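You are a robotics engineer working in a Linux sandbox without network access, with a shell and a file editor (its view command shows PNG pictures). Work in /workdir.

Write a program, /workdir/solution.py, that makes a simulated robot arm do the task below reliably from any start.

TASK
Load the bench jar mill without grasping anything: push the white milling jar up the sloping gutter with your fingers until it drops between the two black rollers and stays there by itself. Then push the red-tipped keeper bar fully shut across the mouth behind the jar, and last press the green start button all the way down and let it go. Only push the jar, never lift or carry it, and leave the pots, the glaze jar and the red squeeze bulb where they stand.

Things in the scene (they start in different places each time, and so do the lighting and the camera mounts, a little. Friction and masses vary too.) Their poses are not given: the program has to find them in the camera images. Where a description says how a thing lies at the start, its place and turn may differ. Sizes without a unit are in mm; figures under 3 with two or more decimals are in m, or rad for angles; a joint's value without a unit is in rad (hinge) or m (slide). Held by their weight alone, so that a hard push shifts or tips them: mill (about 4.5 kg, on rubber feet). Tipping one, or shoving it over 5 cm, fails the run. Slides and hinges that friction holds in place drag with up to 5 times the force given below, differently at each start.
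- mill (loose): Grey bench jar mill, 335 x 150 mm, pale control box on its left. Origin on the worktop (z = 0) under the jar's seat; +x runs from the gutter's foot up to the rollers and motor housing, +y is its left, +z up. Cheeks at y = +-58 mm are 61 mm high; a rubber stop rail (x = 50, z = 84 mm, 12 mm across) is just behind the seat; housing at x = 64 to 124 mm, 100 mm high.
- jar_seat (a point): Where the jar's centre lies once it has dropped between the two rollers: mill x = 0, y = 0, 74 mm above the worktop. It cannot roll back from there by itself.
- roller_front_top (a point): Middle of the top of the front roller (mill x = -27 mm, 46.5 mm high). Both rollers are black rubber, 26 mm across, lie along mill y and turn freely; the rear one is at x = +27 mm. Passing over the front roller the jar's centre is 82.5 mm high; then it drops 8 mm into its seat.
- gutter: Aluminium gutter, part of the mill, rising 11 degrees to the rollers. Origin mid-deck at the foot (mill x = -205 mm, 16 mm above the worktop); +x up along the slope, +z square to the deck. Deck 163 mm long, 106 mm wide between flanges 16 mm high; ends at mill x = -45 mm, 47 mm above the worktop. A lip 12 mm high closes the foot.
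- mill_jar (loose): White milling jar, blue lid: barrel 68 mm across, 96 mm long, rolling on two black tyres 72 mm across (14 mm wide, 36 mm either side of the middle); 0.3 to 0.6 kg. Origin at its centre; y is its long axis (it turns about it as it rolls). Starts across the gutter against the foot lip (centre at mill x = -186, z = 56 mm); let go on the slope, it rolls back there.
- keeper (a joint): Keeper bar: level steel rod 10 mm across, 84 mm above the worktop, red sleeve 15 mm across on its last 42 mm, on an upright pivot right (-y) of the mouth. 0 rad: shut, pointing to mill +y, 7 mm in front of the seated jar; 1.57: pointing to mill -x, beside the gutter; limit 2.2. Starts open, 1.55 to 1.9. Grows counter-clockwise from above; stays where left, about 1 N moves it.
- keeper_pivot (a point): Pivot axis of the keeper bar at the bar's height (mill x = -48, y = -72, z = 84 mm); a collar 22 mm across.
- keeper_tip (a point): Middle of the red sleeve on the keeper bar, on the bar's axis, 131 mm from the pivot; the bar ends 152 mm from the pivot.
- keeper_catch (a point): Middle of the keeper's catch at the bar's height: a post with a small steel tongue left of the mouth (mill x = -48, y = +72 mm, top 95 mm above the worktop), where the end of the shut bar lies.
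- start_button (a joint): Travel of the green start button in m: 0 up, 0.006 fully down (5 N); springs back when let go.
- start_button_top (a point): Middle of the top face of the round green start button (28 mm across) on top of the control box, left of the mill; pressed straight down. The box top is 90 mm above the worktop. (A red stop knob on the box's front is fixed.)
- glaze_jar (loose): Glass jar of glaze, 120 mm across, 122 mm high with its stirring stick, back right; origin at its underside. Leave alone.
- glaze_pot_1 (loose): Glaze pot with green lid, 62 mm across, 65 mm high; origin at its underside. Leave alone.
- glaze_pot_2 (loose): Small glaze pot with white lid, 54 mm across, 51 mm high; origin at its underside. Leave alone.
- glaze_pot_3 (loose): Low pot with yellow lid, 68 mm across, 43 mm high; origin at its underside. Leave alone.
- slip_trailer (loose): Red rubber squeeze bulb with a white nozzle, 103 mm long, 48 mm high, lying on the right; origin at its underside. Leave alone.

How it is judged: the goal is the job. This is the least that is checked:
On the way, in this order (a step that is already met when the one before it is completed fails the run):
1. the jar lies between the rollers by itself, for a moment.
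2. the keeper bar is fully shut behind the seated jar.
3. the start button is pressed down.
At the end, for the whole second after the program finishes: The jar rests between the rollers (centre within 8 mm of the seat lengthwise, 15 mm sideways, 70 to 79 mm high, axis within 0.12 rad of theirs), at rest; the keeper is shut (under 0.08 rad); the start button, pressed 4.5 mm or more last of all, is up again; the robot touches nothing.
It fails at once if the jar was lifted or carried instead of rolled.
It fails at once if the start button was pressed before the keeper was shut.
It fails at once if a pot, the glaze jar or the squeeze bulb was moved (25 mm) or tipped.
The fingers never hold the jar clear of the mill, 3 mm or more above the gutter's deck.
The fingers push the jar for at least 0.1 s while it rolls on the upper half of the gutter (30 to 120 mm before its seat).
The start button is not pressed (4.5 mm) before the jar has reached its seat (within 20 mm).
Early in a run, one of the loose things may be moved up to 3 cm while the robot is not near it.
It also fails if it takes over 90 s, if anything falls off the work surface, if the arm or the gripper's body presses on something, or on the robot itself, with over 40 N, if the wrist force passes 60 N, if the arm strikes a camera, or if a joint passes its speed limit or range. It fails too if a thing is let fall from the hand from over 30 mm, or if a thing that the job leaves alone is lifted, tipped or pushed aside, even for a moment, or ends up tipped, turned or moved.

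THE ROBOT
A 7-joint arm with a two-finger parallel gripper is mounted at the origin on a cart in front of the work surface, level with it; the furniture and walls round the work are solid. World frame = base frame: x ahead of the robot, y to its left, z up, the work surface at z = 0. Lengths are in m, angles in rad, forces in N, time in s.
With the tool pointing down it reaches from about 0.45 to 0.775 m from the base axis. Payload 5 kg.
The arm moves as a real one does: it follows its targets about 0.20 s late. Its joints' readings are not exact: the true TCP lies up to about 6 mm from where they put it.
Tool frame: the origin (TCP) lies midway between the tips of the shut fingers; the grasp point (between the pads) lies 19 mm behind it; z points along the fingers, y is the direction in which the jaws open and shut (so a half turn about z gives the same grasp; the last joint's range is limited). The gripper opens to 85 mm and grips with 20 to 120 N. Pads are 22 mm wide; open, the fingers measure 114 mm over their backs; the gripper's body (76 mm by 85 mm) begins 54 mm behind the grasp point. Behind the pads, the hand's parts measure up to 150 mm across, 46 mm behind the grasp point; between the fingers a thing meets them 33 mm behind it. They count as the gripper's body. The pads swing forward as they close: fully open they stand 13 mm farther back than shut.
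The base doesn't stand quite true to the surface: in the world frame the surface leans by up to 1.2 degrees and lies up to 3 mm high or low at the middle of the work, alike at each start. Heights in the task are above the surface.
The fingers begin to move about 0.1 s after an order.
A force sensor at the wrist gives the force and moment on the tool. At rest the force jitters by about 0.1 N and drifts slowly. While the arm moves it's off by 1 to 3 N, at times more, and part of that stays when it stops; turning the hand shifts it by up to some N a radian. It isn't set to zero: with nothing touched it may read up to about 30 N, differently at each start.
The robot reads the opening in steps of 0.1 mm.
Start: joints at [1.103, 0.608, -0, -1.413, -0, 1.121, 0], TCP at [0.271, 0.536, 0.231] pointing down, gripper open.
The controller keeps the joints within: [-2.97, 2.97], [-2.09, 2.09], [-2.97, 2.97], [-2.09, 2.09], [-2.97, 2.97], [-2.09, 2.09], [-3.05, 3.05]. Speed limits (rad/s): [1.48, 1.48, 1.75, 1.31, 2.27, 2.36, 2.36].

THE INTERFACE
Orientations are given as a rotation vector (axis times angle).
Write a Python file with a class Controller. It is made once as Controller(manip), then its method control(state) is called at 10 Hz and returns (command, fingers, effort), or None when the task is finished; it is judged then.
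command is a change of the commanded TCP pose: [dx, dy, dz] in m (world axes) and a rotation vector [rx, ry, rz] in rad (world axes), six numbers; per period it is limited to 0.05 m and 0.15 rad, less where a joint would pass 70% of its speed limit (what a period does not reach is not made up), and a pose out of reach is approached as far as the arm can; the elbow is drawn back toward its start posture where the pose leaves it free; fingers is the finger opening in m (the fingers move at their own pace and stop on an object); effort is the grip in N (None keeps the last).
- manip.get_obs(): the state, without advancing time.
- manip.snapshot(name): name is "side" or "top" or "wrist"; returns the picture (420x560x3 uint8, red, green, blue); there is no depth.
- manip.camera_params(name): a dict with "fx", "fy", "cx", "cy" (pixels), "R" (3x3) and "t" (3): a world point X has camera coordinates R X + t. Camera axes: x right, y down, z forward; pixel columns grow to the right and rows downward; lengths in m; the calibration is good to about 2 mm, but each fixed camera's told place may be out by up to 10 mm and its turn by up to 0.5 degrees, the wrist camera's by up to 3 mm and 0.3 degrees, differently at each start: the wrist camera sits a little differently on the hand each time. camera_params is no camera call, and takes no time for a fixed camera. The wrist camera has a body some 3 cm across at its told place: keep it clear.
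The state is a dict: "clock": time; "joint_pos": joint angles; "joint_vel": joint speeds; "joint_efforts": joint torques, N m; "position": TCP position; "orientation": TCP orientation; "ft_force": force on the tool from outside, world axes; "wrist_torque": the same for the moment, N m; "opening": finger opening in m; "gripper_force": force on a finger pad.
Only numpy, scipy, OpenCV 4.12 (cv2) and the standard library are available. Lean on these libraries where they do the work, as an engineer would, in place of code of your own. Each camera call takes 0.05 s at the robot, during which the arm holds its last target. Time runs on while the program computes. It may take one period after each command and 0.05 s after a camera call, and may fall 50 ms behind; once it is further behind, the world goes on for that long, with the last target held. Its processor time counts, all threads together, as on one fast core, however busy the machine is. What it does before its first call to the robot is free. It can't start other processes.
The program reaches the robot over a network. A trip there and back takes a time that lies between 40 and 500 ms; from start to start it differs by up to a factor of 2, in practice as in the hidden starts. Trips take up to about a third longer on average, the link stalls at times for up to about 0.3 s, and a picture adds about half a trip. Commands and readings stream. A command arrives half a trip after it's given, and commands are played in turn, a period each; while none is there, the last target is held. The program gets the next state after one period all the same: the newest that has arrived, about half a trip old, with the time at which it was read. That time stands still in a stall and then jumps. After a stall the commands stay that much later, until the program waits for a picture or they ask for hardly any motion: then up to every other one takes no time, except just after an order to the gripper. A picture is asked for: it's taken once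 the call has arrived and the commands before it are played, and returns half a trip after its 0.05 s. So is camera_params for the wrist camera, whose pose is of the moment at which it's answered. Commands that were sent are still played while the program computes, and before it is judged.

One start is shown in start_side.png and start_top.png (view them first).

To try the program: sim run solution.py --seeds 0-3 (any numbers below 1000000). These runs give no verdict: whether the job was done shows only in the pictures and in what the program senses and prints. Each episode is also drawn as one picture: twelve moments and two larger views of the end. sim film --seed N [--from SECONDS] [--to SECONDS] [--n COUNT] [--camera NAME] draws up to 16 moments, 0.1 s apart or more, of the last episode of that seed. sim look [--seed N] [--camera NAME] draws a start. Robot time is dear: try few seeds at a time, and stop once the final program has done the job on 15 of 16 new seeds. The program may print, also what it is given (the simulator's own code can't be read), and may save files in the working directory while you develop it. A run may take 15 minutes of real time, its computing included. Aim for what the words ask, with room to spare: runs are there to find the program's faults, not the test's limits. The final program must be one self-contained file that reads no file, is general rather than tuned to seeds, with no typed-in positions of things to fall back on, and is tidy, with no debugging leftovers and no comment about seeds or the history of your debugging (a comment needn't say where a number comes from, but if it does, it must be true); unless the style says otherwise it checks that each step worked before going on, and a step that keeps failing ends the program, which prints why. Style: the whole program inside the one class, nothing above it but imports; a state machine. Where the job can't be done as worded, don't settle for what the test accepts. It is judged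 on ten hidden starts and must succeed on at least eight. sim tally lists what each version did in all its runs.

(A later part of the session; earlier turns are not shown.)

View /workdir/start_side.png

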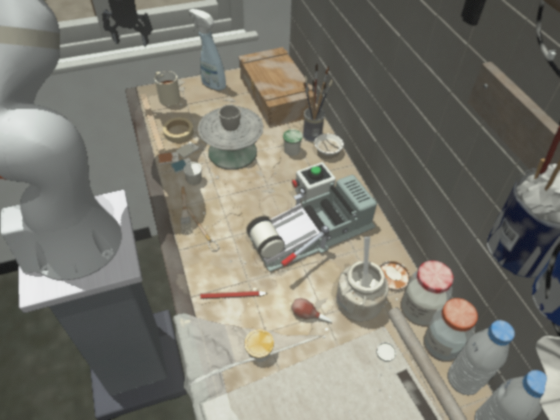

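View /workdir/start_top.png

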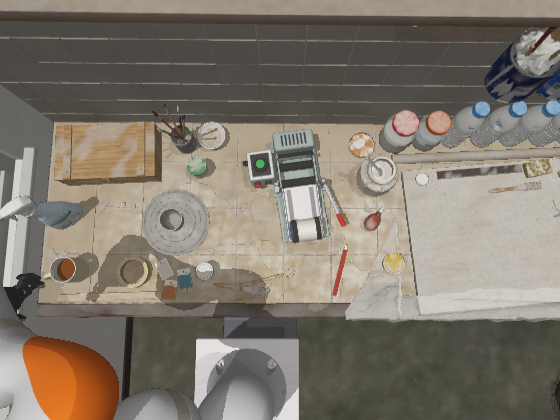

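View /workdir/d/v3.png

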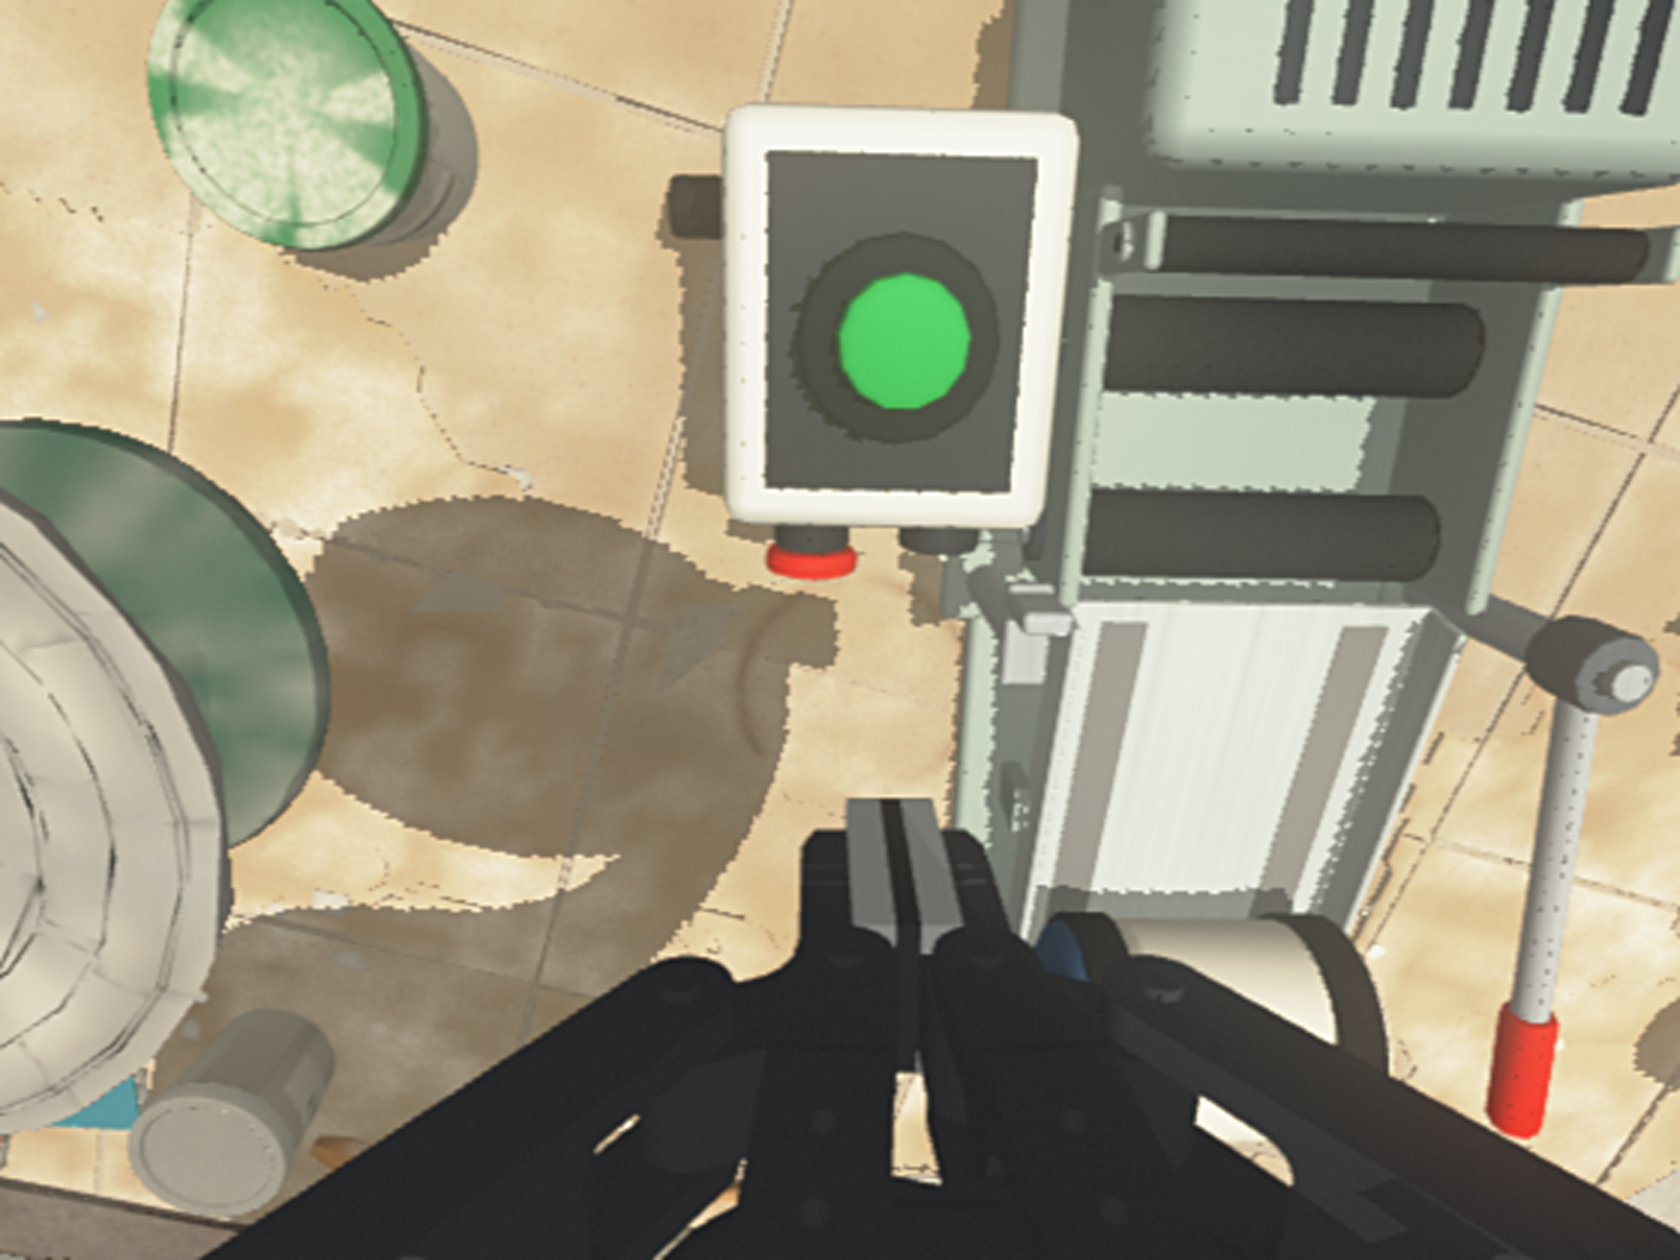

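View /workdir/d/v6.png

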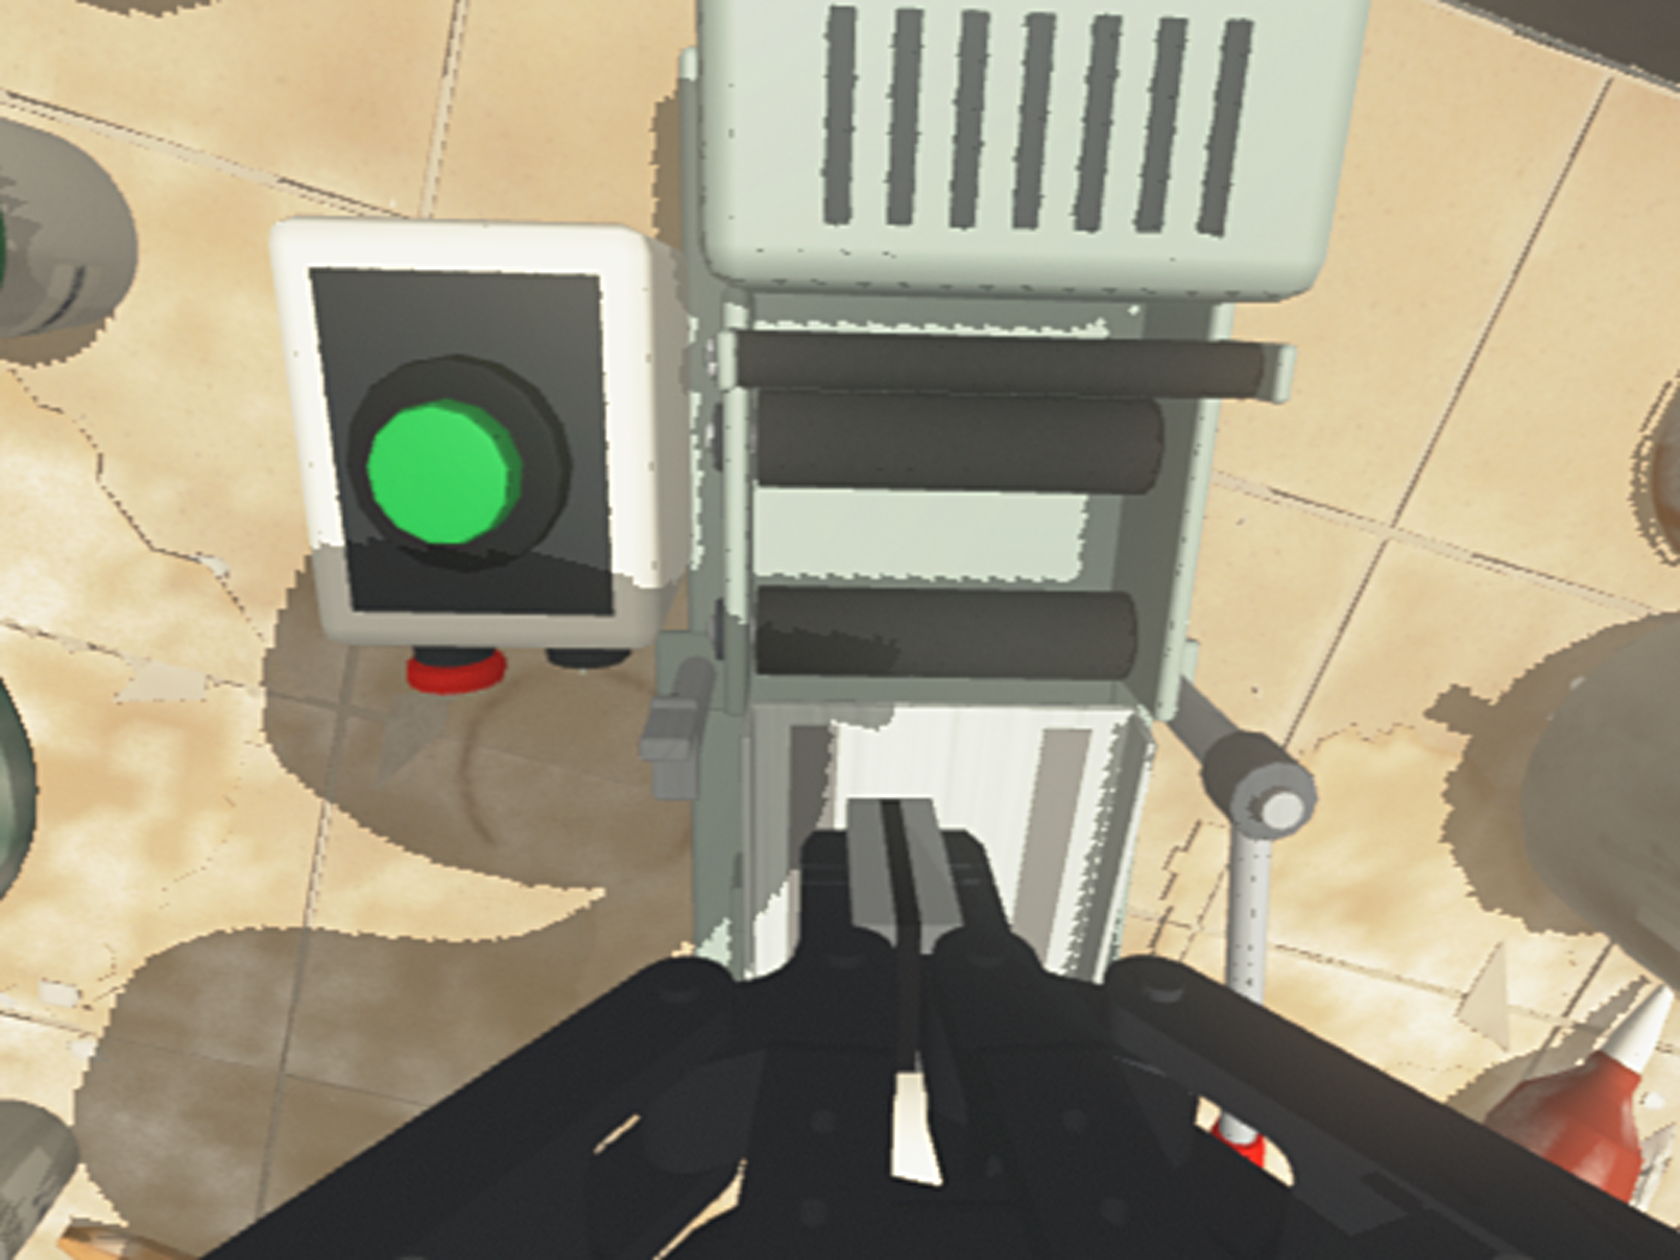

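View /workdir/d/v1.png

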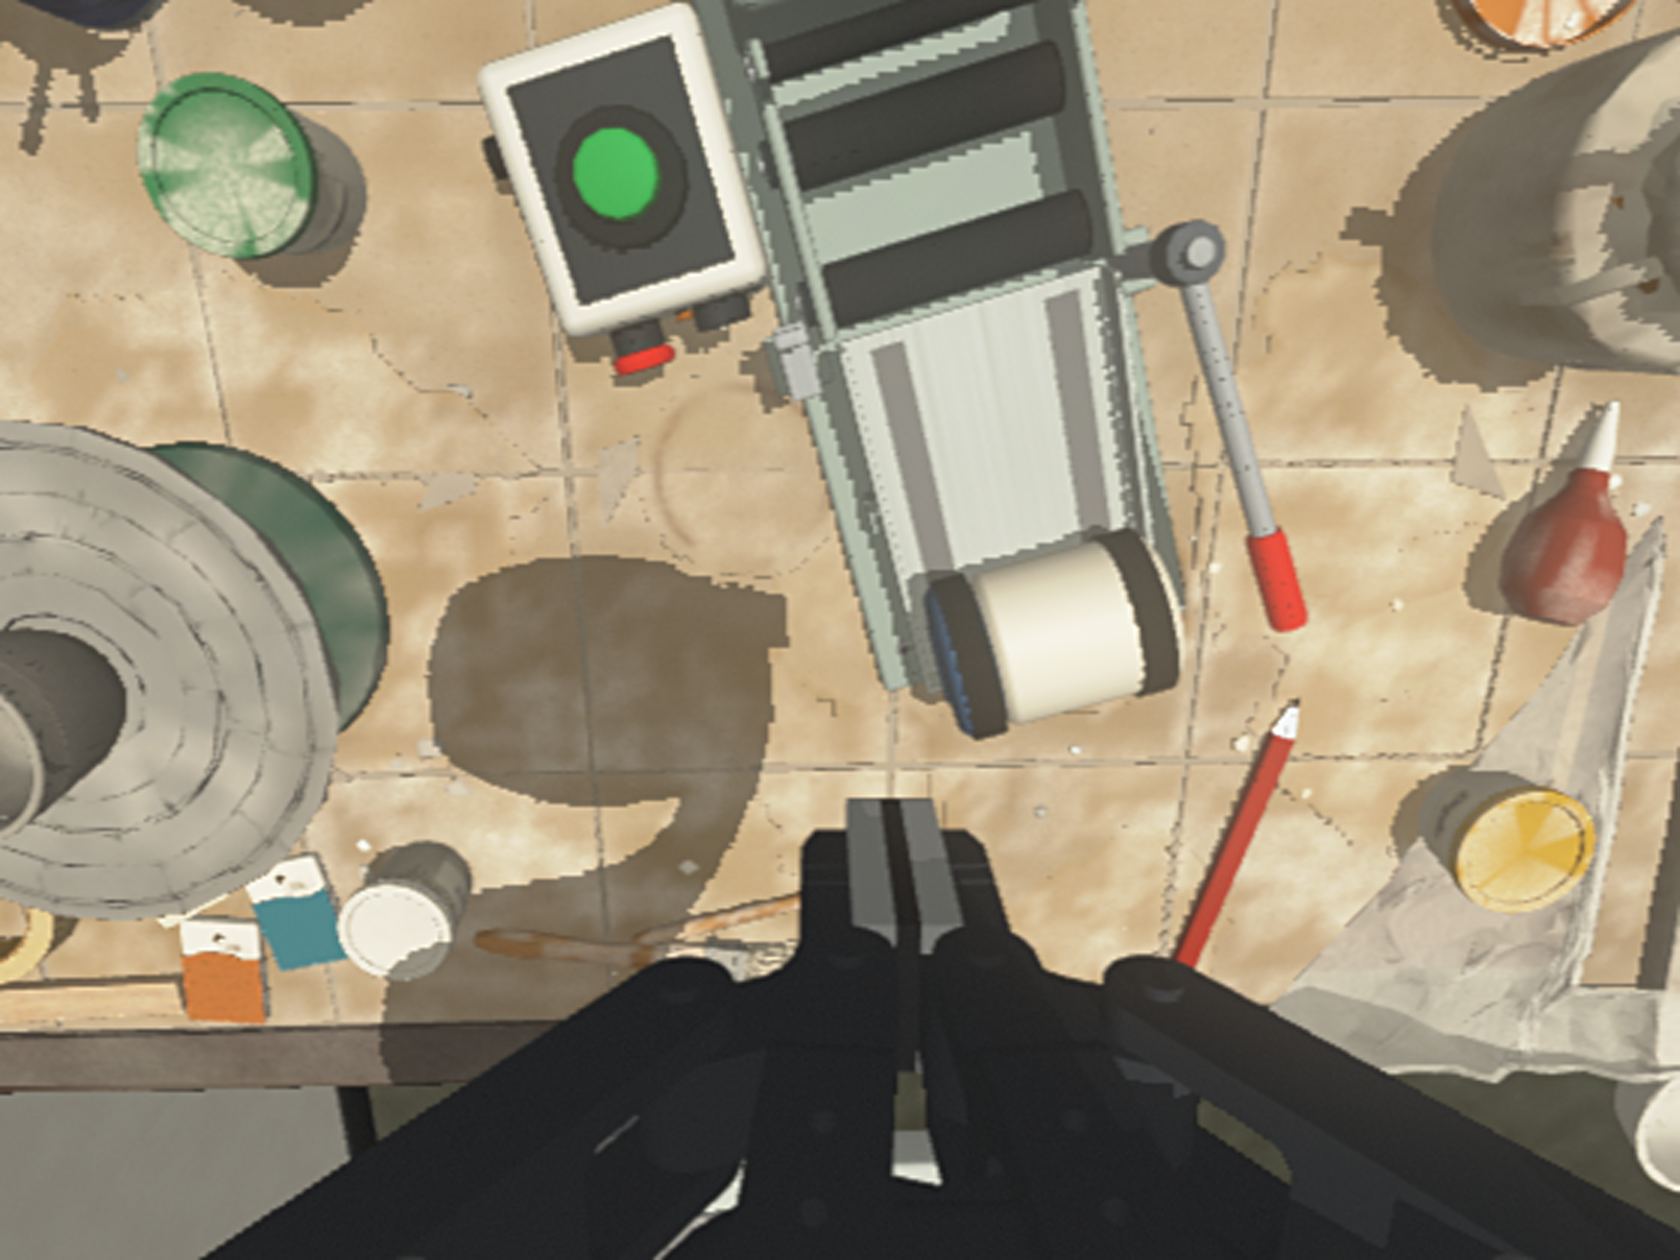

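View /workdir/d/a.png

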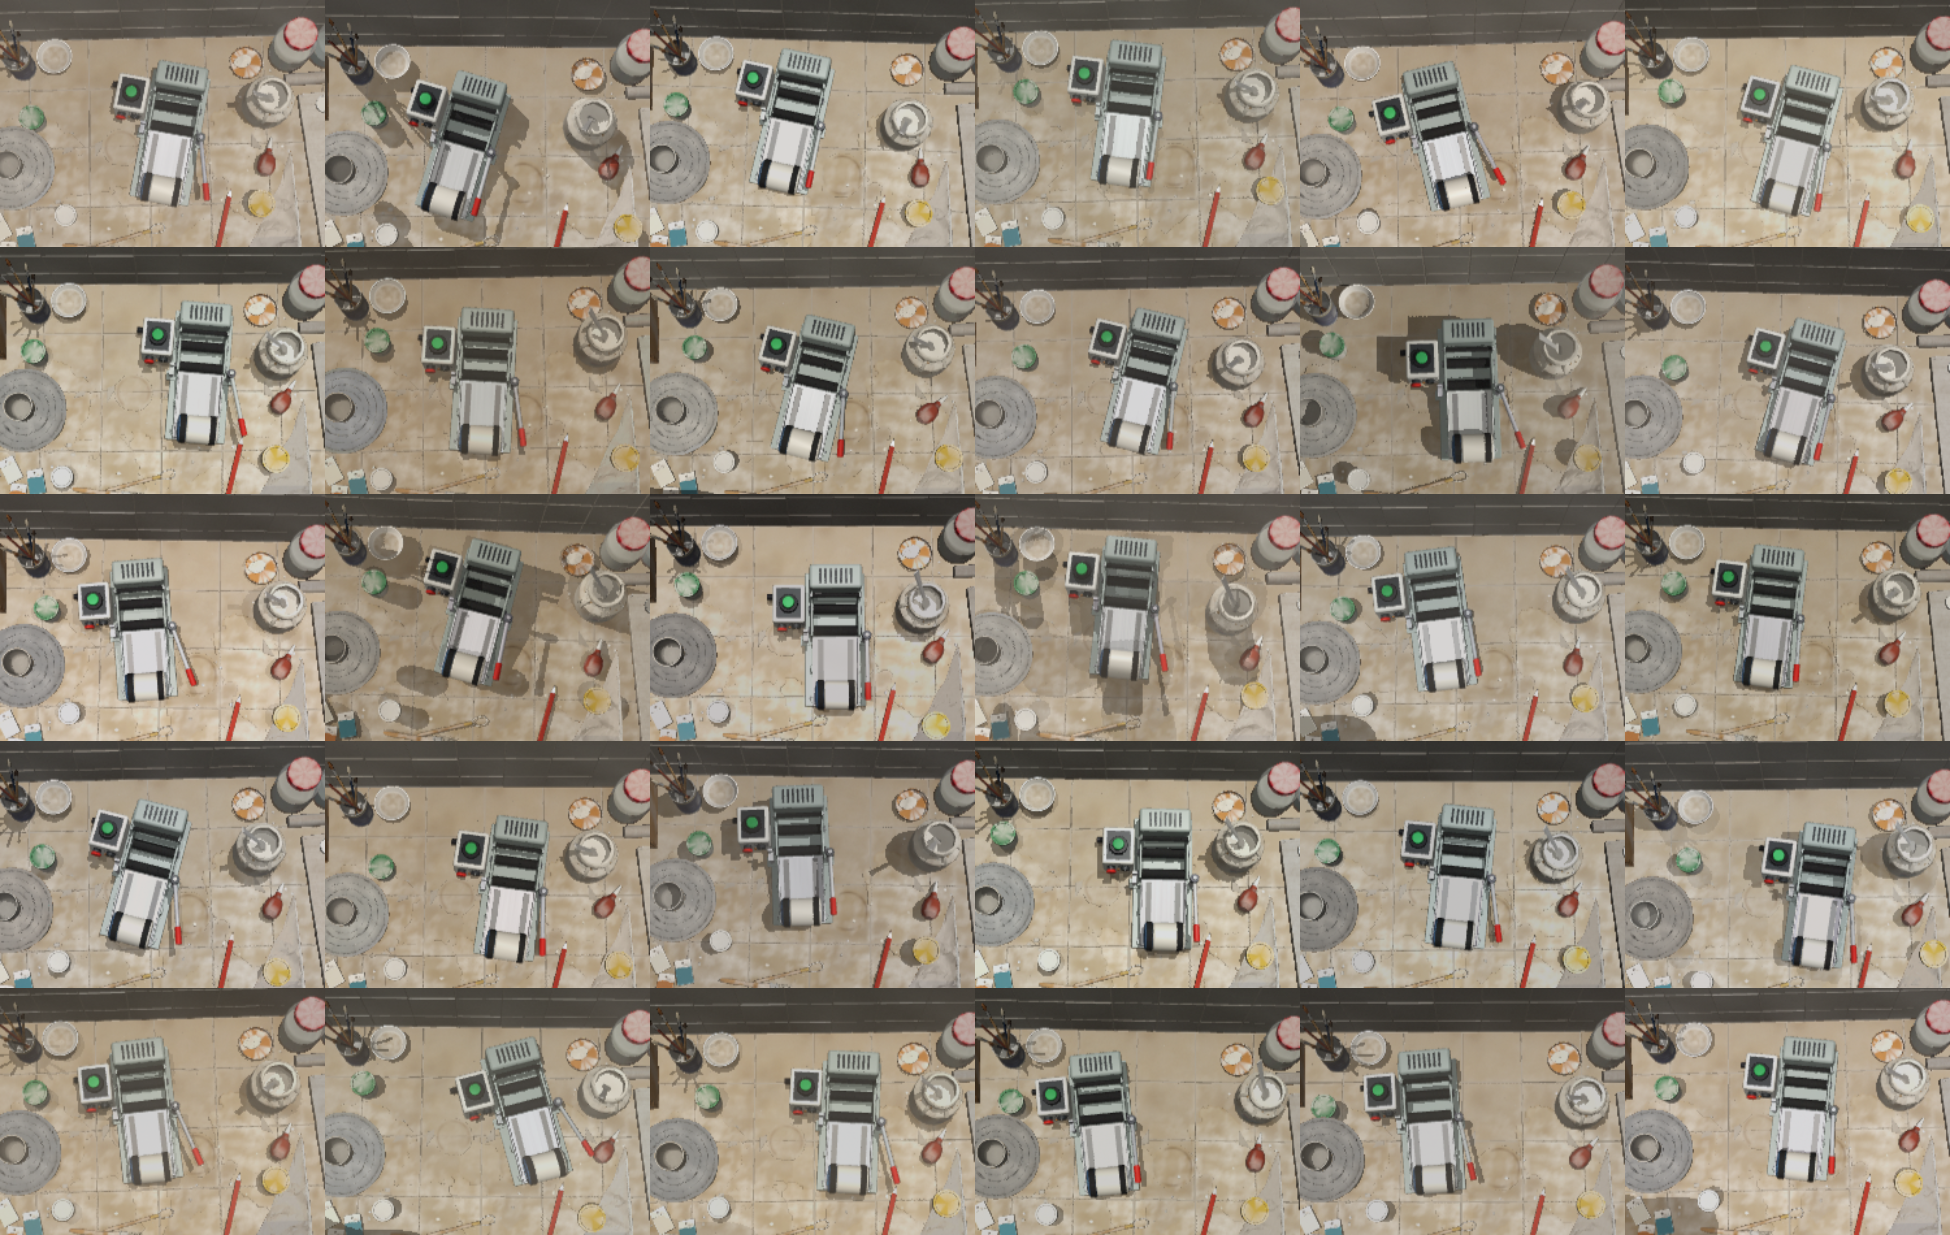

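```bash
cd /workdir; cat > tri.py <<'E'
import pickle,numpy as np
from scipy.optimize import least_squares
from scipy.spatial.transform import Rotation as Rot
np.set_printoptions(precision=1,suppress=True)
v=pickle.load(open('d/p1.pkl','rb'))
def pr(c,X):
    q=c['R']@X+c['t']; return np.array([c['fx']*q[0]/q[2]+c['cx'],c['fy']*q[1]/q[2]+c['cy']])
P={'plBL':{1:(507,94),3:(766,151),6:(309,267)},'plBR':{1:(670,35),3:(1038,158),6:(600,275)},
'plFL':{1:(580,306),2:(402,136),3:(766,487),6:(353,611)},'plFR':{1:(735,256),2:(636,143),3:(1009,492),6:(613,615)},
'btn':{1:(614,172),3:(905,340),6:(438,472)},'piv':{1:(1200,252),2:(1241,334),3:(1632,683),6:(1283,809)},
'sLo':{1:(870,351),2:(794,333),3:(1101,623),6:(790,726)},'sLi':{1:(903,341),2:(838,334),3:(1148,623)},
'sRi':{1:(1045,298),2:(1028,338),3:(1342,626),6:(1045,729)},'sRo':{1:(1078,289),2:(1072,339),3:(1389,627),6:(1091,730)},
'knob':{1:(645,360),2:(490,246),3:(812,562),6:(456,675)},'sleeve':{1:(1277,579),2:(1206,770),3:(1523,1070)},
'slot1':{3:(1286,104),6:(837,224)},'slot7':{3:(1633,114),6:(1210,236)}}
W={}
for k,o in P.items():
    r=least_squares(lambda X:np.concatenate([pr(v[i][1],X)-((np.array(p)+.5)/3-.5) for i,p in o.items()]),[.6,-.1,.05]);W[k]=r.x;print(k,r.x*1e3,r.fun)
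d=W['sLo']-W['sRo']+W['plBL']-W['plBR']+W['plFL']-W['plFR']+W['slot1']-W['slot7'];yaw=np.arctan2(-d[0],d[1]);print(yaw)
R=Rot.from_euler('z',yaw).as_matrix();o=W['piv']-R@[-.048,-.072,0];o[2]=0;print(o*1e3)
for k in W:print(k,R.T@(W[k]-o)*1e3)
for im,c,st in v[1:]:
    Rt=Rot.from_rotvec(st['orientation']).as_matrix()
    print(Rt.T@(-c['R'].T@c['t']-st['position'])*1e3,(pr(c,st['position']+Rt@[.011,0,0])+.5)*3-.5)
E
python3 tri.py
```

```text
plBL [702.1  35.9  87.5] [-0.2 -1.5 -0.6  0.3  0.4  0.6]
plBR [718.2 -20.2  87.6] [ 0.7 -0.2 -0.2 -0.  -0.3  0. ]
plFL [633.6  15.6  89.7] [ 0.4 -0.2 -0.  -0.1 -0.3  0.2  0.  -0. ]
plFR [649.4 -39.7  88.3] [ 0.4  0.6 -0.  -0.3  0.1 -0.  -0.2 -0.2]
btn [674.6  -3.1 109.2] [ 0.6 -0.4 -0.3 -0.2 -0.1  0.3]
piv [ 651.2 -200.3   94. ] [ 0.5 -0.3  0.   0.3  0.2 -0.3 -0.6  0.1]
sLo [616.3 -89.6  43.2] [ 0.3  0.   0.   0.1  0.1 -0.  -0.3 -0.1]
sLi [ 620.2 -102.6   43.4] [ 0.  -0.   0.1 -0.1 -0.1  0.1]
sRi [ 636.1 -159.    41.1] [ 0.1  0.4  0.2  0.1  0.5 -0.  -0.6 -0.3]
sRo [ 639.9 -171.7   41.8] [ 0.1  0.  -0.   0.   0.1  0.1 -0.2 -0.1]
knob [613.8  -2.2  64.2] [ 0.3  0.  -0.2  0.4  0.4  0.1 -0.4 -0.5]
sleeve [ 530.4 -250.9   78.4] [ 0.3  0.2 -0.1 -0.3 -0.   0.1]
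slot1 [740.8 -63.4  96.2] [-0.  -0.1  0.   0.1]
slot7 [ 760.4 -132.9   94.5] [ 0.1  0.3 -0.1 -0.3]
0.2779145813264861
[ 677.7 -117.9    0. ]
plBL [ 65.7 141.2  87.5]
plBR [65.8 82.8 87.6]
plFL [ -5.7 140.4  89.7]
plFR [-5.7 83.  88.3]
btn [ 28.6 111.2 109.2]
piv [-48. -72.  94.]
sLo [-51.2  44.   43.2]
sLi [-51.   30.5  43.4]
sRi [-51.2 -28.1  41.1]
sRo [-51.1 -41.4  41.8]
knob [-29.7 128.8  64.2]
sleeve [-178.1  -87.5   78.4]
slot1 [75.7 35.1 96.2]
slot7 [ 75.5 -37.1  94.5]
[  82.1  -11.8 -142.9] [892.2 783.5]
[  82.1  -11.8 -142.9] [892.1 783.5]
[  82.1  -11.8 -142.9] [892.2 783.5]
[  82.1  -11.8 -142.9] [892.2 783.5]
[  82.1  -11.8 -142.9] [892.3 783.5]
[  82.1  -11.8 -142.9] [892.3 783.6]
```

```bash
cd /workdir; cat > solution.py <<'E'
import cv2
import numpy as np
from scipy.ndimage import map_coordinates
from scipy.optimize import least_squares
from scipy.spatial.transform import Rotation


class Controller:
    """Loads and starts the jar mill with the fingers shut.

    A state machine. Each state is a generator that yields one command a period
    and returns the name of the next state:

        find_mill -> inspect -> roll_jar | shut_keeper | press_button | done

    Every action leads back to inspect, which measures mill, jar and keeper
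    afresh and picks the first step that is still to do.

    Lengths are in m and angles in rad; points are in the mill's frame unless
    they are called world points. A hand pose is (world x, y, z, yaw, pitch):
    tool x heads along yaw, and pitch swings the fingertips that way from
    straight down.
    """

    PERIOD = 0.1
    TIME_LIMIT = 88.0
    MAX_TRIES = 3

    # The mill.
    SLOPE = np.radians(11)
    DECK_FOOT = np.array([-0.205, 0.0, 0.016])
    ROLLER_X, ROLLER_Z, ROLLER_RADIUS = 0.027, 0.0335, 0.013
    BARREL_RADIUS, TYRE_RADIUS = 0.034, 0.036
    JAR_START_X, JAR_START_Z = -0.186, 0.056
    KEEPER_PIVOT = np.array([-0.048, -0.072, 0.084])
    BAR_RADIUS = 0.005
    BUTTON_TOP = np.array([0.030, 0.110, 0.110])

    # The robot.
    FINGER_HALF_WIDTH = 0.011
    WRIST_TO_TCP = 0.30
    MIN_WRIST_RADIUS = 0.425
    TURN_RATE = 0.8

    # The job.
    JAR_RELEASE_X = -0.012
    PUSH_PITCH = np.radians(15)
    PRESS_PITCH = np.radians(20)
    KEEPER_LEVER = 0.095
    KEEPER_SHUT = 0.04
    KNOCK_FORCE = 12.0
    JAM_FORCE = 25.0

    # ------------------------------------------------------------ state machine

    def __init__(self, manip):
        self.manip = manip
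        self.states = {
            "find_mill": self.find_mill,
            "inspect": self.inspect,
            "roll_jar": self.roll_jar,
            "shut_keeper": self.shut_keeper,
            "press_button": self.press_button,
        }
        self.state = "find_mill"
        self.running = self.find_mill()
        self.failures = dict.fromkeys(self.states, 0)
        self.last_action = None
        self.mill_origin = self.mill_turn = None
        self.jar = self.keeper_angle = None
        self.pressed = False
        self.markings = self.marking_edges()
        self.obs = manip.get_obs()
        self.target_position = np.array(self.obs["position"])
        self.target_turn = Rotation.from_rotvec(self.obs["orientation"])
        self.pose = np.r_[self.target_position, self.heading(self.target_turn), 0.0]

    def control(self, state):
        self.obs = state
        if state["clock"] > self.TIME_LIMIT:
            self.state = self.give_up(f"out of time in {self.state}")
        while self.state in self.states:
            try:
                return next(self.running), 0.0, 40.0
            except StopIteration as result:
                self.state = result.value
                if self.state in self.states:
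                    self.running = self.states[self.state]()
        return None

    def give_up(self, reason):
        print(f"Stopped: {reason}.")
        return "failed"

    def retry(self, step, reason, next_state):
        """Counts a failure of a step; goes on to next_state unless it keeps failing."""
        self.failures[step] += 1
        if self.failures[step] >= self.MAX_TRIES:
            return self.give_up(f"{step} keeps failing: {reason}")
        print(f"{step}: {reason}; trying again.")
        return next_state

    def begin(self, action, shortfall):
        """Starts an action; needing the same one twice running is a failure of it."""
        if action == self.last_action:
            return self.retry(action, shortfall, action)
        self.last_action = action
        return action

    # ------------------------------------------------------------------- states

    def find_mill(self):
        """Finds the mill roughly and swings the hand to it, high over the clutter."""
        if not any(self.search_mill(self.look(name)) for name in ("top", "side")):
            yield from self.wait(0.5)
            return self.retry("find_mill", "the mill is not in sight", "find_mill")
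        start, end = self.pose, self.inspection_pose()
        share = np.linspace(0, 1, 30)
        path = start + np.outer(share, end - start)
        radius = np.linspace(np.hypot(*start[:2]), np.hypot(*end[:2]), len(path))
        path[:, :2] *= (radius / np.hypot(path[:, 0], path[:, 1]))[:, None]
        path[:, 2] = end[2] + (start[2] - end[2]) * (1 - share) ** 10
        yield from self.move(path, 0.25)
        return "inspect"

    def inspect(self):
        """Looks down on the mill, checks what has been done and picks the next step."""
        yield from self.move([self.inspection_pose()], 0.18)
        view = self.look("wrist")
        if not (self.search_mill(view) and self.fit_mill(view)):
            return self.retry("inspect", "the wrist camera cannot make out the mill", "find_mill")
        self.jar = self.measure_jar(view)
        self.keeper_angle = self.measure_keeper(view)
        if self.jar is None or self.keeper_angle is None:
            return self.retry("inspect", "the jar or the keeper is not in sight", "inspect")

        if np.any(np.abs(self.jar) > [0.006, 0.013, 0.1]):
            if self.keeper_angle < 1.45:
                return self.give_up("the keeper bars the way and the jar is not seated")
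            return self.begin("roll_jar", "the jar is not in its seat")
        if self.keeper_angle > self.KEEPER_SHUT:
            self.pressed = False
            return self.begin("shut_keeper", f"the keeper is {self.keeper_angle:.2f} rad open")
        if not self.pressed:
            return self.begin("press_button", "the button was not felt to bottom out")
        print("Done: jar seated, keeper shut, start button pressed and released.")
        return "done"

    def roll_jar(self):
        """Lowers the fingers behind the jar and rolls it over the front roller."""
        jar_x, jar_y, _ = self.jar
        path = [self.jar_push_pose(x, jar_y)
                for x in np.linspace(jar_x - 0.014, self.JAR_RELEASE_X, 40)]
        yield from self.move([self.raised(path[0], 0.08)], 0.18)

        # The mill may have been shifted while the hand was still far from it.
        jar = self.measure_jar(self.look("wrist"))
        if jar is None or np.linalg.norm(jar[:2] - self.jar[:2]) > 0.008:
            return "inspect"

        if (yield from self.move(path[:1], 0.06, self.KNOCK_FORCE)):
            if not (yield from self.move(path, 0.03, self.JAM_FORCE)):
                # Jammed: let the jar back down the slope against the fingers.
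                reached = np.argmin(np.linalg.norm((path - self.pose)[:, :3], axis=1))
                yield from self.move(path[reached::-1], 0.05)
        clear = self.backed_off(self.pose, 0.008)
        yield from self.move([clear, self.raised(clear, 0.08)], 0.1, settle=False)
        return "inspect"

    def shut_keeper(self):
        """Sweeps the bar round its pivot, then feels it onto its stop."""
        path = [self.keeper_push_pose(angle)
                for angle in np.linspace(self.keeper_angle + 0.17, 0.05, 40)]
        yield from self.move([self.raised(path[0], 0.09)], 0.18)
        if (yield from self.move(path[:1], 0.07, self.KNOCK_FORCE)):
            if (yield from self.move(path, 0.05, self.JAM_FORCE)):
                yield from self.feel(self.mill_turn.apply([1, 0, 0]), 0.014, 7.0)
        clear = self.backed_off(self.pose, 0.012)
        yield from self.move([clear], 0.04, settle=False)
        yield from self.move([self.raised(clear, 0.07)], 0.12, settle=False)
        return "inspect"

    def press_button(self):
        """Presses the button straight down until it bottoms out, and lets it go.

        The hand leans back to keep wrist and camera away from the wall, so it
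        is the rear edge of the fingertips that meets the button.
        """
        pitch = self.PRESS_PITCH
        edge_to_tcp = self.FINGER_HALF_WIDTH * np.array([np.cos(pitch), 0, np.sin(pitch)])
        touch = self.hand_pose(self.BUTTON_TOP + edge_to_tcp, pitch=pitch)
        yield from self.move([self.raised(touch, 0.04)], 0.18, settle=False)
        yield from self.move([self.raised(touch, 0.005)], 0.05)
        depth = yield from self.feel(self.mill_turn.apply([0, 0, -1]), 0.021, 10.0)
        self.pressed = depth is not None
        yield from self.move([self.raised(touch, 0.04)], 0.06, settle=False)
        return "inspect"

    # --------------------------------------------------------------- hand poses

    @staticmethod
    def heading(turn):
        x, y, _ = turn.apply([1, 0, 0])
        return np.arctan2(y, x)

    @staticmethod
    def raised(pose, height):
        return pose + [0, 0, height, 0, 0]

    @staticmethod
    def backed_off(pose, distance):
        return pose - distance * np.array([np.cos(pose[3]), np.sin(pose[3]), 0, 0, 0])

    def to_world(self, points):
        return points @ self.mill_turn.as_matrix().T + self.mill_origin

    def hand_pose(self, tcp, yaw=0.0, pitch=0.0):
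        return np.r_[self.to_world(np.array(tcp)), self.heading(self.mill_turn) + yaw, pitch]

    def inspection_pose(self):
        return self.hand_pose([-0.085, 0.0, 0.33])

    def jar_height(self, x):
        """Height of the jar's centre on its way up the deck and into the seat."""
        on_deck = self.JAR_START_Z + (x - self.JAR_START_X) * np.tan(self.SLOPE)
        past_roller = self.ROLLER_X - np.minimum(np.abs(x), self.ROLLER_X)
        spacing = self.ROLLER_RADIUS + self.TYRE_RADIUS
        return np.minimum(on_deck, self.ROLLER_Z + np.sqrt(spacing**2 - past_roller**2))

    def jar_push_pose(self, x, y):
        """The pose with the side of the fingers on the barrel of a jar at (x, y).

        Pitched forward, the fingers meet the barrel below its axis, where their
        friction hinders its rolling least. Near the base the elbow's range
        limits that pitch.
        """
        centre = np.array([x, y, self.jar_height(x)])
        standoff = self.BARREL_RADIUS + self.FINGER_HALF_WIDTH
        room = np.hypot(*self.to_world(centre - [standoff, 0, 0])[:2]) - self.MIN_WRIST_RADIUS
        pitch = min(self.PUSH_PITCH, room / self.WRIST_TO_TCP)
        facing = np.array([np.cos(pitch), 0, np.sin(pitch)])
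        pointing = np.array([np.sin(pitch), 0, -np.cos(pitch)])
        return self.hand_pose(centre - standoff * facing + 0.010 * pointing, pitch=pitch)

    def keeper_point(self, angle, along, ahead):
        """A point along the keeper bar, and ahead of it in the shutting direction."""
        x = ahead * np.cos(angle) - along * np.sin(angle)
        y = ahead * np.sin(angle) + along * np.cos(angle)
        return self.KEEPER_PIVOT + np.stack([x, y, np.zeros_like(x)], axis=-1)

    def keeper_push_pose(self, angle):
        """The pose with the side of the fingers flat on the bar at this angle."""
        behind = self.BAR_RADIUS + self.FINGER_HALF_WIDTH
        tcp = self.keeper_point(angle, self.KEEPER_LEVER, -behind) - [0, 0, 0.014]
        return self.hand_pose(tcp, yaw=min(angle, 1.7))

    # ------------------------------------------------------------------- motion

    def step_to(self, pose):
        """The command that takes the robot's target to a hand pose."""
        turn = Rotation.from_euler("ZYX", [pose[3], -pose[4], np.pi])
        command = np.r_[pose[:3] - self.target_position,
                        (turn * self.target_turn.inv()).as_rotvec()]
        self.pose, self.target_position, self.target_turn = pose, pose[:3], turn
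        return command

    def wait(self, seconds):
        for _ in range(round(seconds / self.PERIOD)):
            yield np.zeros(6)

    def move(self, path, speed, force_limit=np.inf, settle=True):
        """Eases through hand poses at a mean speed; False if the force limit stops it."""
        path = np.vstack([self.pose, path])
        legs = np.diff(path, axis=0)
        times = np.r_[0, np.cumsum(np.maximum(
            np.linalg.norm(legs[:, :3], axis=1) / speed,
            np.linalg.norm(legs[:, 3:], axis=1) / self.TURN_RATE))]
        rest_force = np.array(self.obs["ft_force"])
        for share in np.linspace(0, 1, int(times[-1] / self.PERIOD) + 3)[1:]:
            if np.linalg.norm(self.obs["ft_force"] - rest_force) > force_limit:
                return False
            time = times[-1] * share**2 * (3 - 2 * share)
            yield self.step_to(np.array([np.interp(time, times, axis) for axis in path.T]))
        if settle:
            yield from self.settle()
        return True

    def settle(self):
        """Waits for the arm to arrive, and makes up any motion that it has left out."""
        for _ in range(20):
            near = np.linalg.norm(self.obs["position"] - self.target_position) < 0.002
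            if near and np.abs(self.obs["joint_vel"]).max() < 0.01:
                return
            yield np.zeros(6)
        self.target_position = np.array(self.obs["position"])
        self.target_turn = Rotation.from_rotvec(self.obs["orientation"])

    def feel(self, direction, max_travel, stop_force):
        rest_force = np.array(self.obs["ft_force"])
        start = self.pose
        travel = 0.0
        for _ in range(120):
            reached = (self.obs["position"] - start[:3]) @ direction
            if (rest_force - self.obs["ft_force"]) @ direction > stop_force:
                return reached
            travel = np.clip(reached + 0.0012, travel, min(travel + 0.0004, max_travel))
            yield self.step_to(start + np.r_[travel * direction, 0, 0])
        return None

    # ------------------------------------------------------------------- vision

    def look(self, name):
        """A picture with its projection matrix, world eye point and log brightness."""
        image = self.manip.snapshot(name)
        cam = self.manip.camera_params(name)
        lens = np.array([[cam["fx"], 0, cam["cx"]], [0, cam["fy"], cam["cy"]], [0, 0, 1]])
        colour = cv2.GaussianBlur(image.astype(np.float32), (0, 0), 0.6) + 10
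        return {"colour": colour,
                "brightness": np.log(cv2.cvtColor(colour, cv2.COLOR_RGB2GRAY)),
                "projection": lens @ np.column_stack([cam["R"], cam["t"]]),
                "eye": -np.transpose(cam["R"]) @ cam["t"]}

    @staticmethod
    def project(view, world):
        image = world @ view["projection"][:, :3].T + view["projection"][:, 3]
        return image[..., :2] / image[..., 2:]

    @staticmethod
    def sample(channel, pixels):
        return map_coordinates(channel, [pixels[..., 1], pixels[..., 0]], order=1, mode="nearest")

    @staticmethod
    def edge(start, end, to_light, count):
        """Points on a straight edge, each paired with the direction of its lighter side."""
        return np.stack([np.linspace(start, end, count), np.tile(to_light, (count, 1))], axis=1)

    def marking_edges(self):
        """Edges of the dark plate under the button and of the tyre tracks on the deck."""
        edges = []
        plate = np.r_[self.BUTTON_TOP[:2], 0.0905]
        uphill = np.array([np.cos(self.SLOPE), 0, np.sin(self.SLOPE)])
        for side in (-1, 1):
            edges.append(self.edge(plate + [side * 0.036, -0.025, 0],
                                   plate + [side * 0.036, 0.025, 0], [side, 0, 0], 10))
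            edges.append(self.edge(plate + [-0.032, side * 0.029, 0],
                                   plate + [0.032, side * 0.029, 0], [0, side, 0], 10))
            for track in (-0.036, 0.036):
                foot = self.DECK_FOOT + [0, track + side * 0.0067, 0]
                edges.append(self.edge(foot + 0.06 * uphill, foot + 0.15 * uphill,
                                       [0, side, 0], 10))
        return np.vstack(edges)

    def contrast(self, view, world, to_light, gap):
        """How much lighter the picture is on the light side of each edge point, -1 to 1."""
        light, dark = (self.sample(view["brightness"], self.project(view, world + step * to_light))
                       for step in (gap, -gap))
        return np.tanh((light - dark) / 0.5)

    def search_mill(self, view):
        """Tries each green spot as the button, with the mill at every turn about it."""
        red, green, blue = cv2.split(view["colour"])
        mask = (green > 1.35 * red) & (green > 1.25 * blue)
        _, _, stats, spots = cv2.connectedComponentsWithStats(mask.astype(np.uint8))
        turns = Rotation.from_euler("z", np.arange(-90, 90, 1.0)[:, None], degrees=True)
        matrices = turns.as_matrix().transpose(0, 2, 1)
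        offsets = (self.markings[:, 0] - self.BUTTON_TOP) @ matrices
        to_light = self.markings[:, 1] @ matrices
        best, found = 0.25, False
        for spot in spots[1:][stats[1:, cv2.CC_STAT_AREA] >= 20]:
            ray = np.linalg.solve(view["projection"][:, :3], np.r_[spot, 1])
            button = view["eye"] + ray * (self.BUTTON_TOP[2] - view["eye"][2]) / ray[2]
            scores = self.contrast(view, button + offsets, to_light, 0.004).mean(axis=1)
            if scores.max() > best:
                best, found = scores.max(), True
                self.mill_turn = turns[scores.argmax()]
                self.mill_origin = button - self.mill_turn.apply(self.BUTTON_TOP)
        return found

    def fit_mill(self, view):
        """Refines the mill's pose on the edges of its markings; False if they do not fit."""
        points, to_light = self.markings[:, 0], self.markings[:, 1]
        grey = np.exp(view["brightness"])

        def pixels(pose, model):
            return self.project(view, Rotation.from_euler("xyz", pose[3:]).apply(model) + pose[:3])

        def misfit(pose, seen, normals):
            across = np.sum((pixels(pose, points) - seen) * normals, axis=1)
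            return np.r_[across, pose[2] / 0.01, pose[3:5] / 0.02]

        pose = np.r_[self.mill_origin, self.mill_turn.as_euler("xyz")]
        for reach in (5.0, 3.0, 2.0):
            expected = pixels(pose, points)
            normals = pixels(pose, points + 0.001 * to_light) - expected
            normals /= np.linalg.norm(normals, axis=1, keepdims=True)
            shifts = np.arange(-reach, reach + 0.01, 0.125)
            probes = expected + shifts[:, None, None] * normals
            rise = (self.sample(grey, probes + 0.75 * normals)
                    - self.sample(grey, probes - 0.75 * normals))
            seen = expected + shifts[rise.argmax(axis=0), None] * normals
            fit = least_squares(misfit, pose, loss="soft_l1", f_scale=0.5, x_scale=0.01,
                                args=(seen, normals))
            pose = fit.x
        self.mill_origin, self.mill_turn = pose[:3], Rotation.from_euler("xyz", pose[3:])
        return np.mean(np.abs(fit.fun) < 0.8) > 0.7 and abs(pose[2]) < 0.02

    def jar_scores(self, view, guesses):
        """How well the black tyres' edges match the picture for each (x, y, yaw) of the jar."""
        x, y, yaw = guesses.T
        centre = self.to_world(np.column_stack([x, y, self.jar_height(x)]))
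        axis = self.mill_turn.apply(np.column_stack([-np.sin(yaw), np.cos(yaw), 0 * yaw]))
        sideways = np.cross(axis, view["eye"] - centre)
        distance = np.linalg.norm(sideways, axis=1, keepdims=True)
        sideways /= distance
        to_eye = np.cross(sideways, axis)
        outline = np.arccos(self.TYRE_RADIUS / distance)

        def radial(angle):
            return np.cos(angle) * to_eye + np.sin(angle) * sideways

        edges = []
        for side in (-1, 1):
            for share in np.linspace(-0.7, 0.7, 5):
                rim = self.TYRE_RADIUS * radial(share * outline)
                edges.append((centre + side * 0.029 * axis + rim, -side * axis))
            for outward in (radial(-outline), radial(outline)):
                for along in (0.032, 0.036, 0.040):
                    rim = self.TYRE_RADIUS * outward
                    edges.append((centre + side * along * axis + rim, outward))
        edges = np.array(edges)
        return self.contrast(view, edges[:, 0], edges[:, 1], 0.002).mean(axis=0)

    def measure_jar(self, view):
        """The jar's (x, y, yaw) anywhere from the gutter's foot to the seat, or None."""
        guesses = np.mgrid[-0.2:0.012:0.002, -0.012:0.0121:0.002, 0:1].reshape(3, -1).T
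        rough = guesses[self.jar_scores(view, guesses).argmax()]
        guesses = rough + np.mgrid[-0.004:0.004:9j, -0.002:0.002:5j,
                                   -0.15:0.15:13j].reshape(3, -1).T
        scores = self.jar_scores(view, guesses)
        return guesses[scores.argmax()] if scores.max() > 0.55 else None

    def measure_keeper(self, view):
        """The angle at which the red sleeve stands out most from its flanks, or None."""
        red, green, blue = cv2.split(view["colour"])
        redness = np.log(red / np.maximum(green, blue))
        angles = np.arange(-0.15, 2.25, 0.004)

        def strips(offsets):
            grid = np.meshgrid(angles, np.linspace(0.114, 0.134, 6), offsets, indexing="ij")
            pixels = self.project(view, self.to_world(self.keeper_point(*grid)))
            return self.sample(redness, pixels).mean(axis=(1, 2))

        scores = strips(np.linspace(-0.007, 0.007, 9)) - 0.5 * strips([-0.01, -0.008, 0.008, 0.01])
        return angles[scores.argmax()] if scores.max() > 0.4 else None
E
cat > off.py <<'E'
import pickle,numpy as np,cv2,time
from solution import Controller
np.set_printoptions(precision=4,suppress=True)
v=pickle.load(open('d/p1.pkl','rb'))
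class M:
    def get_obs(s): return v[0][2]
    def snapshot(s,n): return s.v[0]
    def camera_params(s,n): return s.v[1]
m=M();c=Controller(m)
for i in range(7):
    m.v=v[i];t=time.time();w=c.look('');a=c.search_mill(w)
    b=c.fit_mill(w) if i and a else None
    print(i,a,b,c.mill_origin,c.mill_turn.as_euler('xyz'),c.measure_jar(w),c.measure_keeper(w),time.time()-t)
for px in [(1440/3,0),(1680/3,90/3)]:
    r=np.linalg.solve(w['projection'][:,:3],np.r_[px,1]);print('wall',w['eye']-r*w['eye'][2]/r[2])
for s in range(10,40):
    m.v=(cv2.imread(f'tops/{s}.png')[...,::-1],v[0][1]);w=c.look('');a=c.search_mill(w)
    print(s,a,c.mill_origin,round(c.heading(c.mill_turn),2),c.contrast(w,c.to_world(c.markings[:,0]),c.mill_turn.apply(c.markings[:,1]),.004).mean().round(2))
E
python3 off.py
```

```text
0 True None [ 0.6667 -0.1121  0.    ] [0.     0.     0.2618] [-0.182 -0.003  0.   ] 1.7100000000000017 0.028700590133666992
1 True True [ 0.6785 -0.1158 -0.0024] [-0.0057 -0.0133  0.2783] [-0.186 -0.002  0.   ] 1.7020000000000017 0.038533687591552734
2 True False [ 0.6599 -0.1195 -0.009 ] [0.0032 0.0549 0.2881] [-0.168  0.     0.   ] 1.6940000000000017 0.03594541549682617
3 True True [ 0.679  -0.1159 -0.0033] [ 0.0002 -0.0183  0.2809] None 1.7060000000000017 0.04481911659240723
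4 False None [ 0.679  -0.1159 -0.0033] [ 0.0002 -0.0183  0.2809] [-0.189 -0.001  0.   ] None 0.016277551651000977
5 False None [ 0.679  -0.1159 -0.0033] [ 0.0002 -0.0183  0.2809] [-0.187 -0.001  0.   ] 1.7020000000000017 0.01679205894470215
6 True True [ 0.6777 -0.1158 -0.0022] [ 0.005  -0.0024  0.281 ] None None 0.03269028663635254
wall [ 0.8471 -0.1984  0.    ]
wall [ 0.8472 -0.2704  0.    ]
10 True [ 0.5975 -0.1523  0.    ] -0.23 0.64
11 True [ 0.5712 -0.0747  0.    ] -0.33 0.72
12 True [ 0.6276 -0.085   0.    ] -0.26 0.63
13 True [ 0.6505 -0.1062  0.    ] -0.14 0.66
14 True [ 0.5956 -0.0689  0.    ] 0.21 0.65
15 True [ 0.5846 -0.1567  0.    ] -0.28 0.57
16 True [ 0.616 -0.219  0.   ] -0.12 0.61
17 True [ 0.6035 -0.1159  0.    ] -0.07 0.69
18 True [ 0.579  -0.1382  0.    ] -0.28 0.68
19 True [ 0.5959 -0.1507  0.    ] -0.28 0.64
20 True [ 0.5784 -0.139   0.    ] 0.02 0.7
21 True [ 0.5693 -0.1685  0.    ] -0.31 0.61
22 True [ 0.5943 -0.0734  0.    ] 0.03 0.59
23 True [ 0.6333 -0.1148  0.    ] -0.31 0.77
24 True [ 0.5798 -0.1771  0.    ] -0.02 0.6
25 True [ 0.6474 -0.1     0.    ] -0.14 0.66
26 True [ 0.62   -0.0617  0.    ] 0.09 0.59
27 True [ 0.6241 -0.0901  0.    ] -0.17 0.65
28 True [ 0.6034 -0.0937  0.    ] -0.28 0.7
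29 True [ 0.5644 -0.1884  0.    ] -0.17 0.72
30 True [ 0.6468 -0.0939  0.    ] 0.0 0.69
31 True [ 0.5871 -0.1876  0.    ] -0.05 0.51
32 True [ 0.5943 -0.125   0.    ] -0.14 0.63
33 True [ 0.5487 -0.2064  0.    ] -0.16 0.64
34 True [ 0.627  -0.0763  0.    ] 0.09 0.62
35 True [ 0.624  -0.2085  0.    ] 0.24 0.61
36 True [ 0.5993 -0.2152  0.    ] -0.07 0.64
37 True [ 0.596  -0.0351  0.    ] 0.07 0.65
38 True [ 0.6043 -0.0403  0.    ] 0.05 0.64
39 True [ 0.6298 -0.1652  0.    ] -0.12 0.62
```

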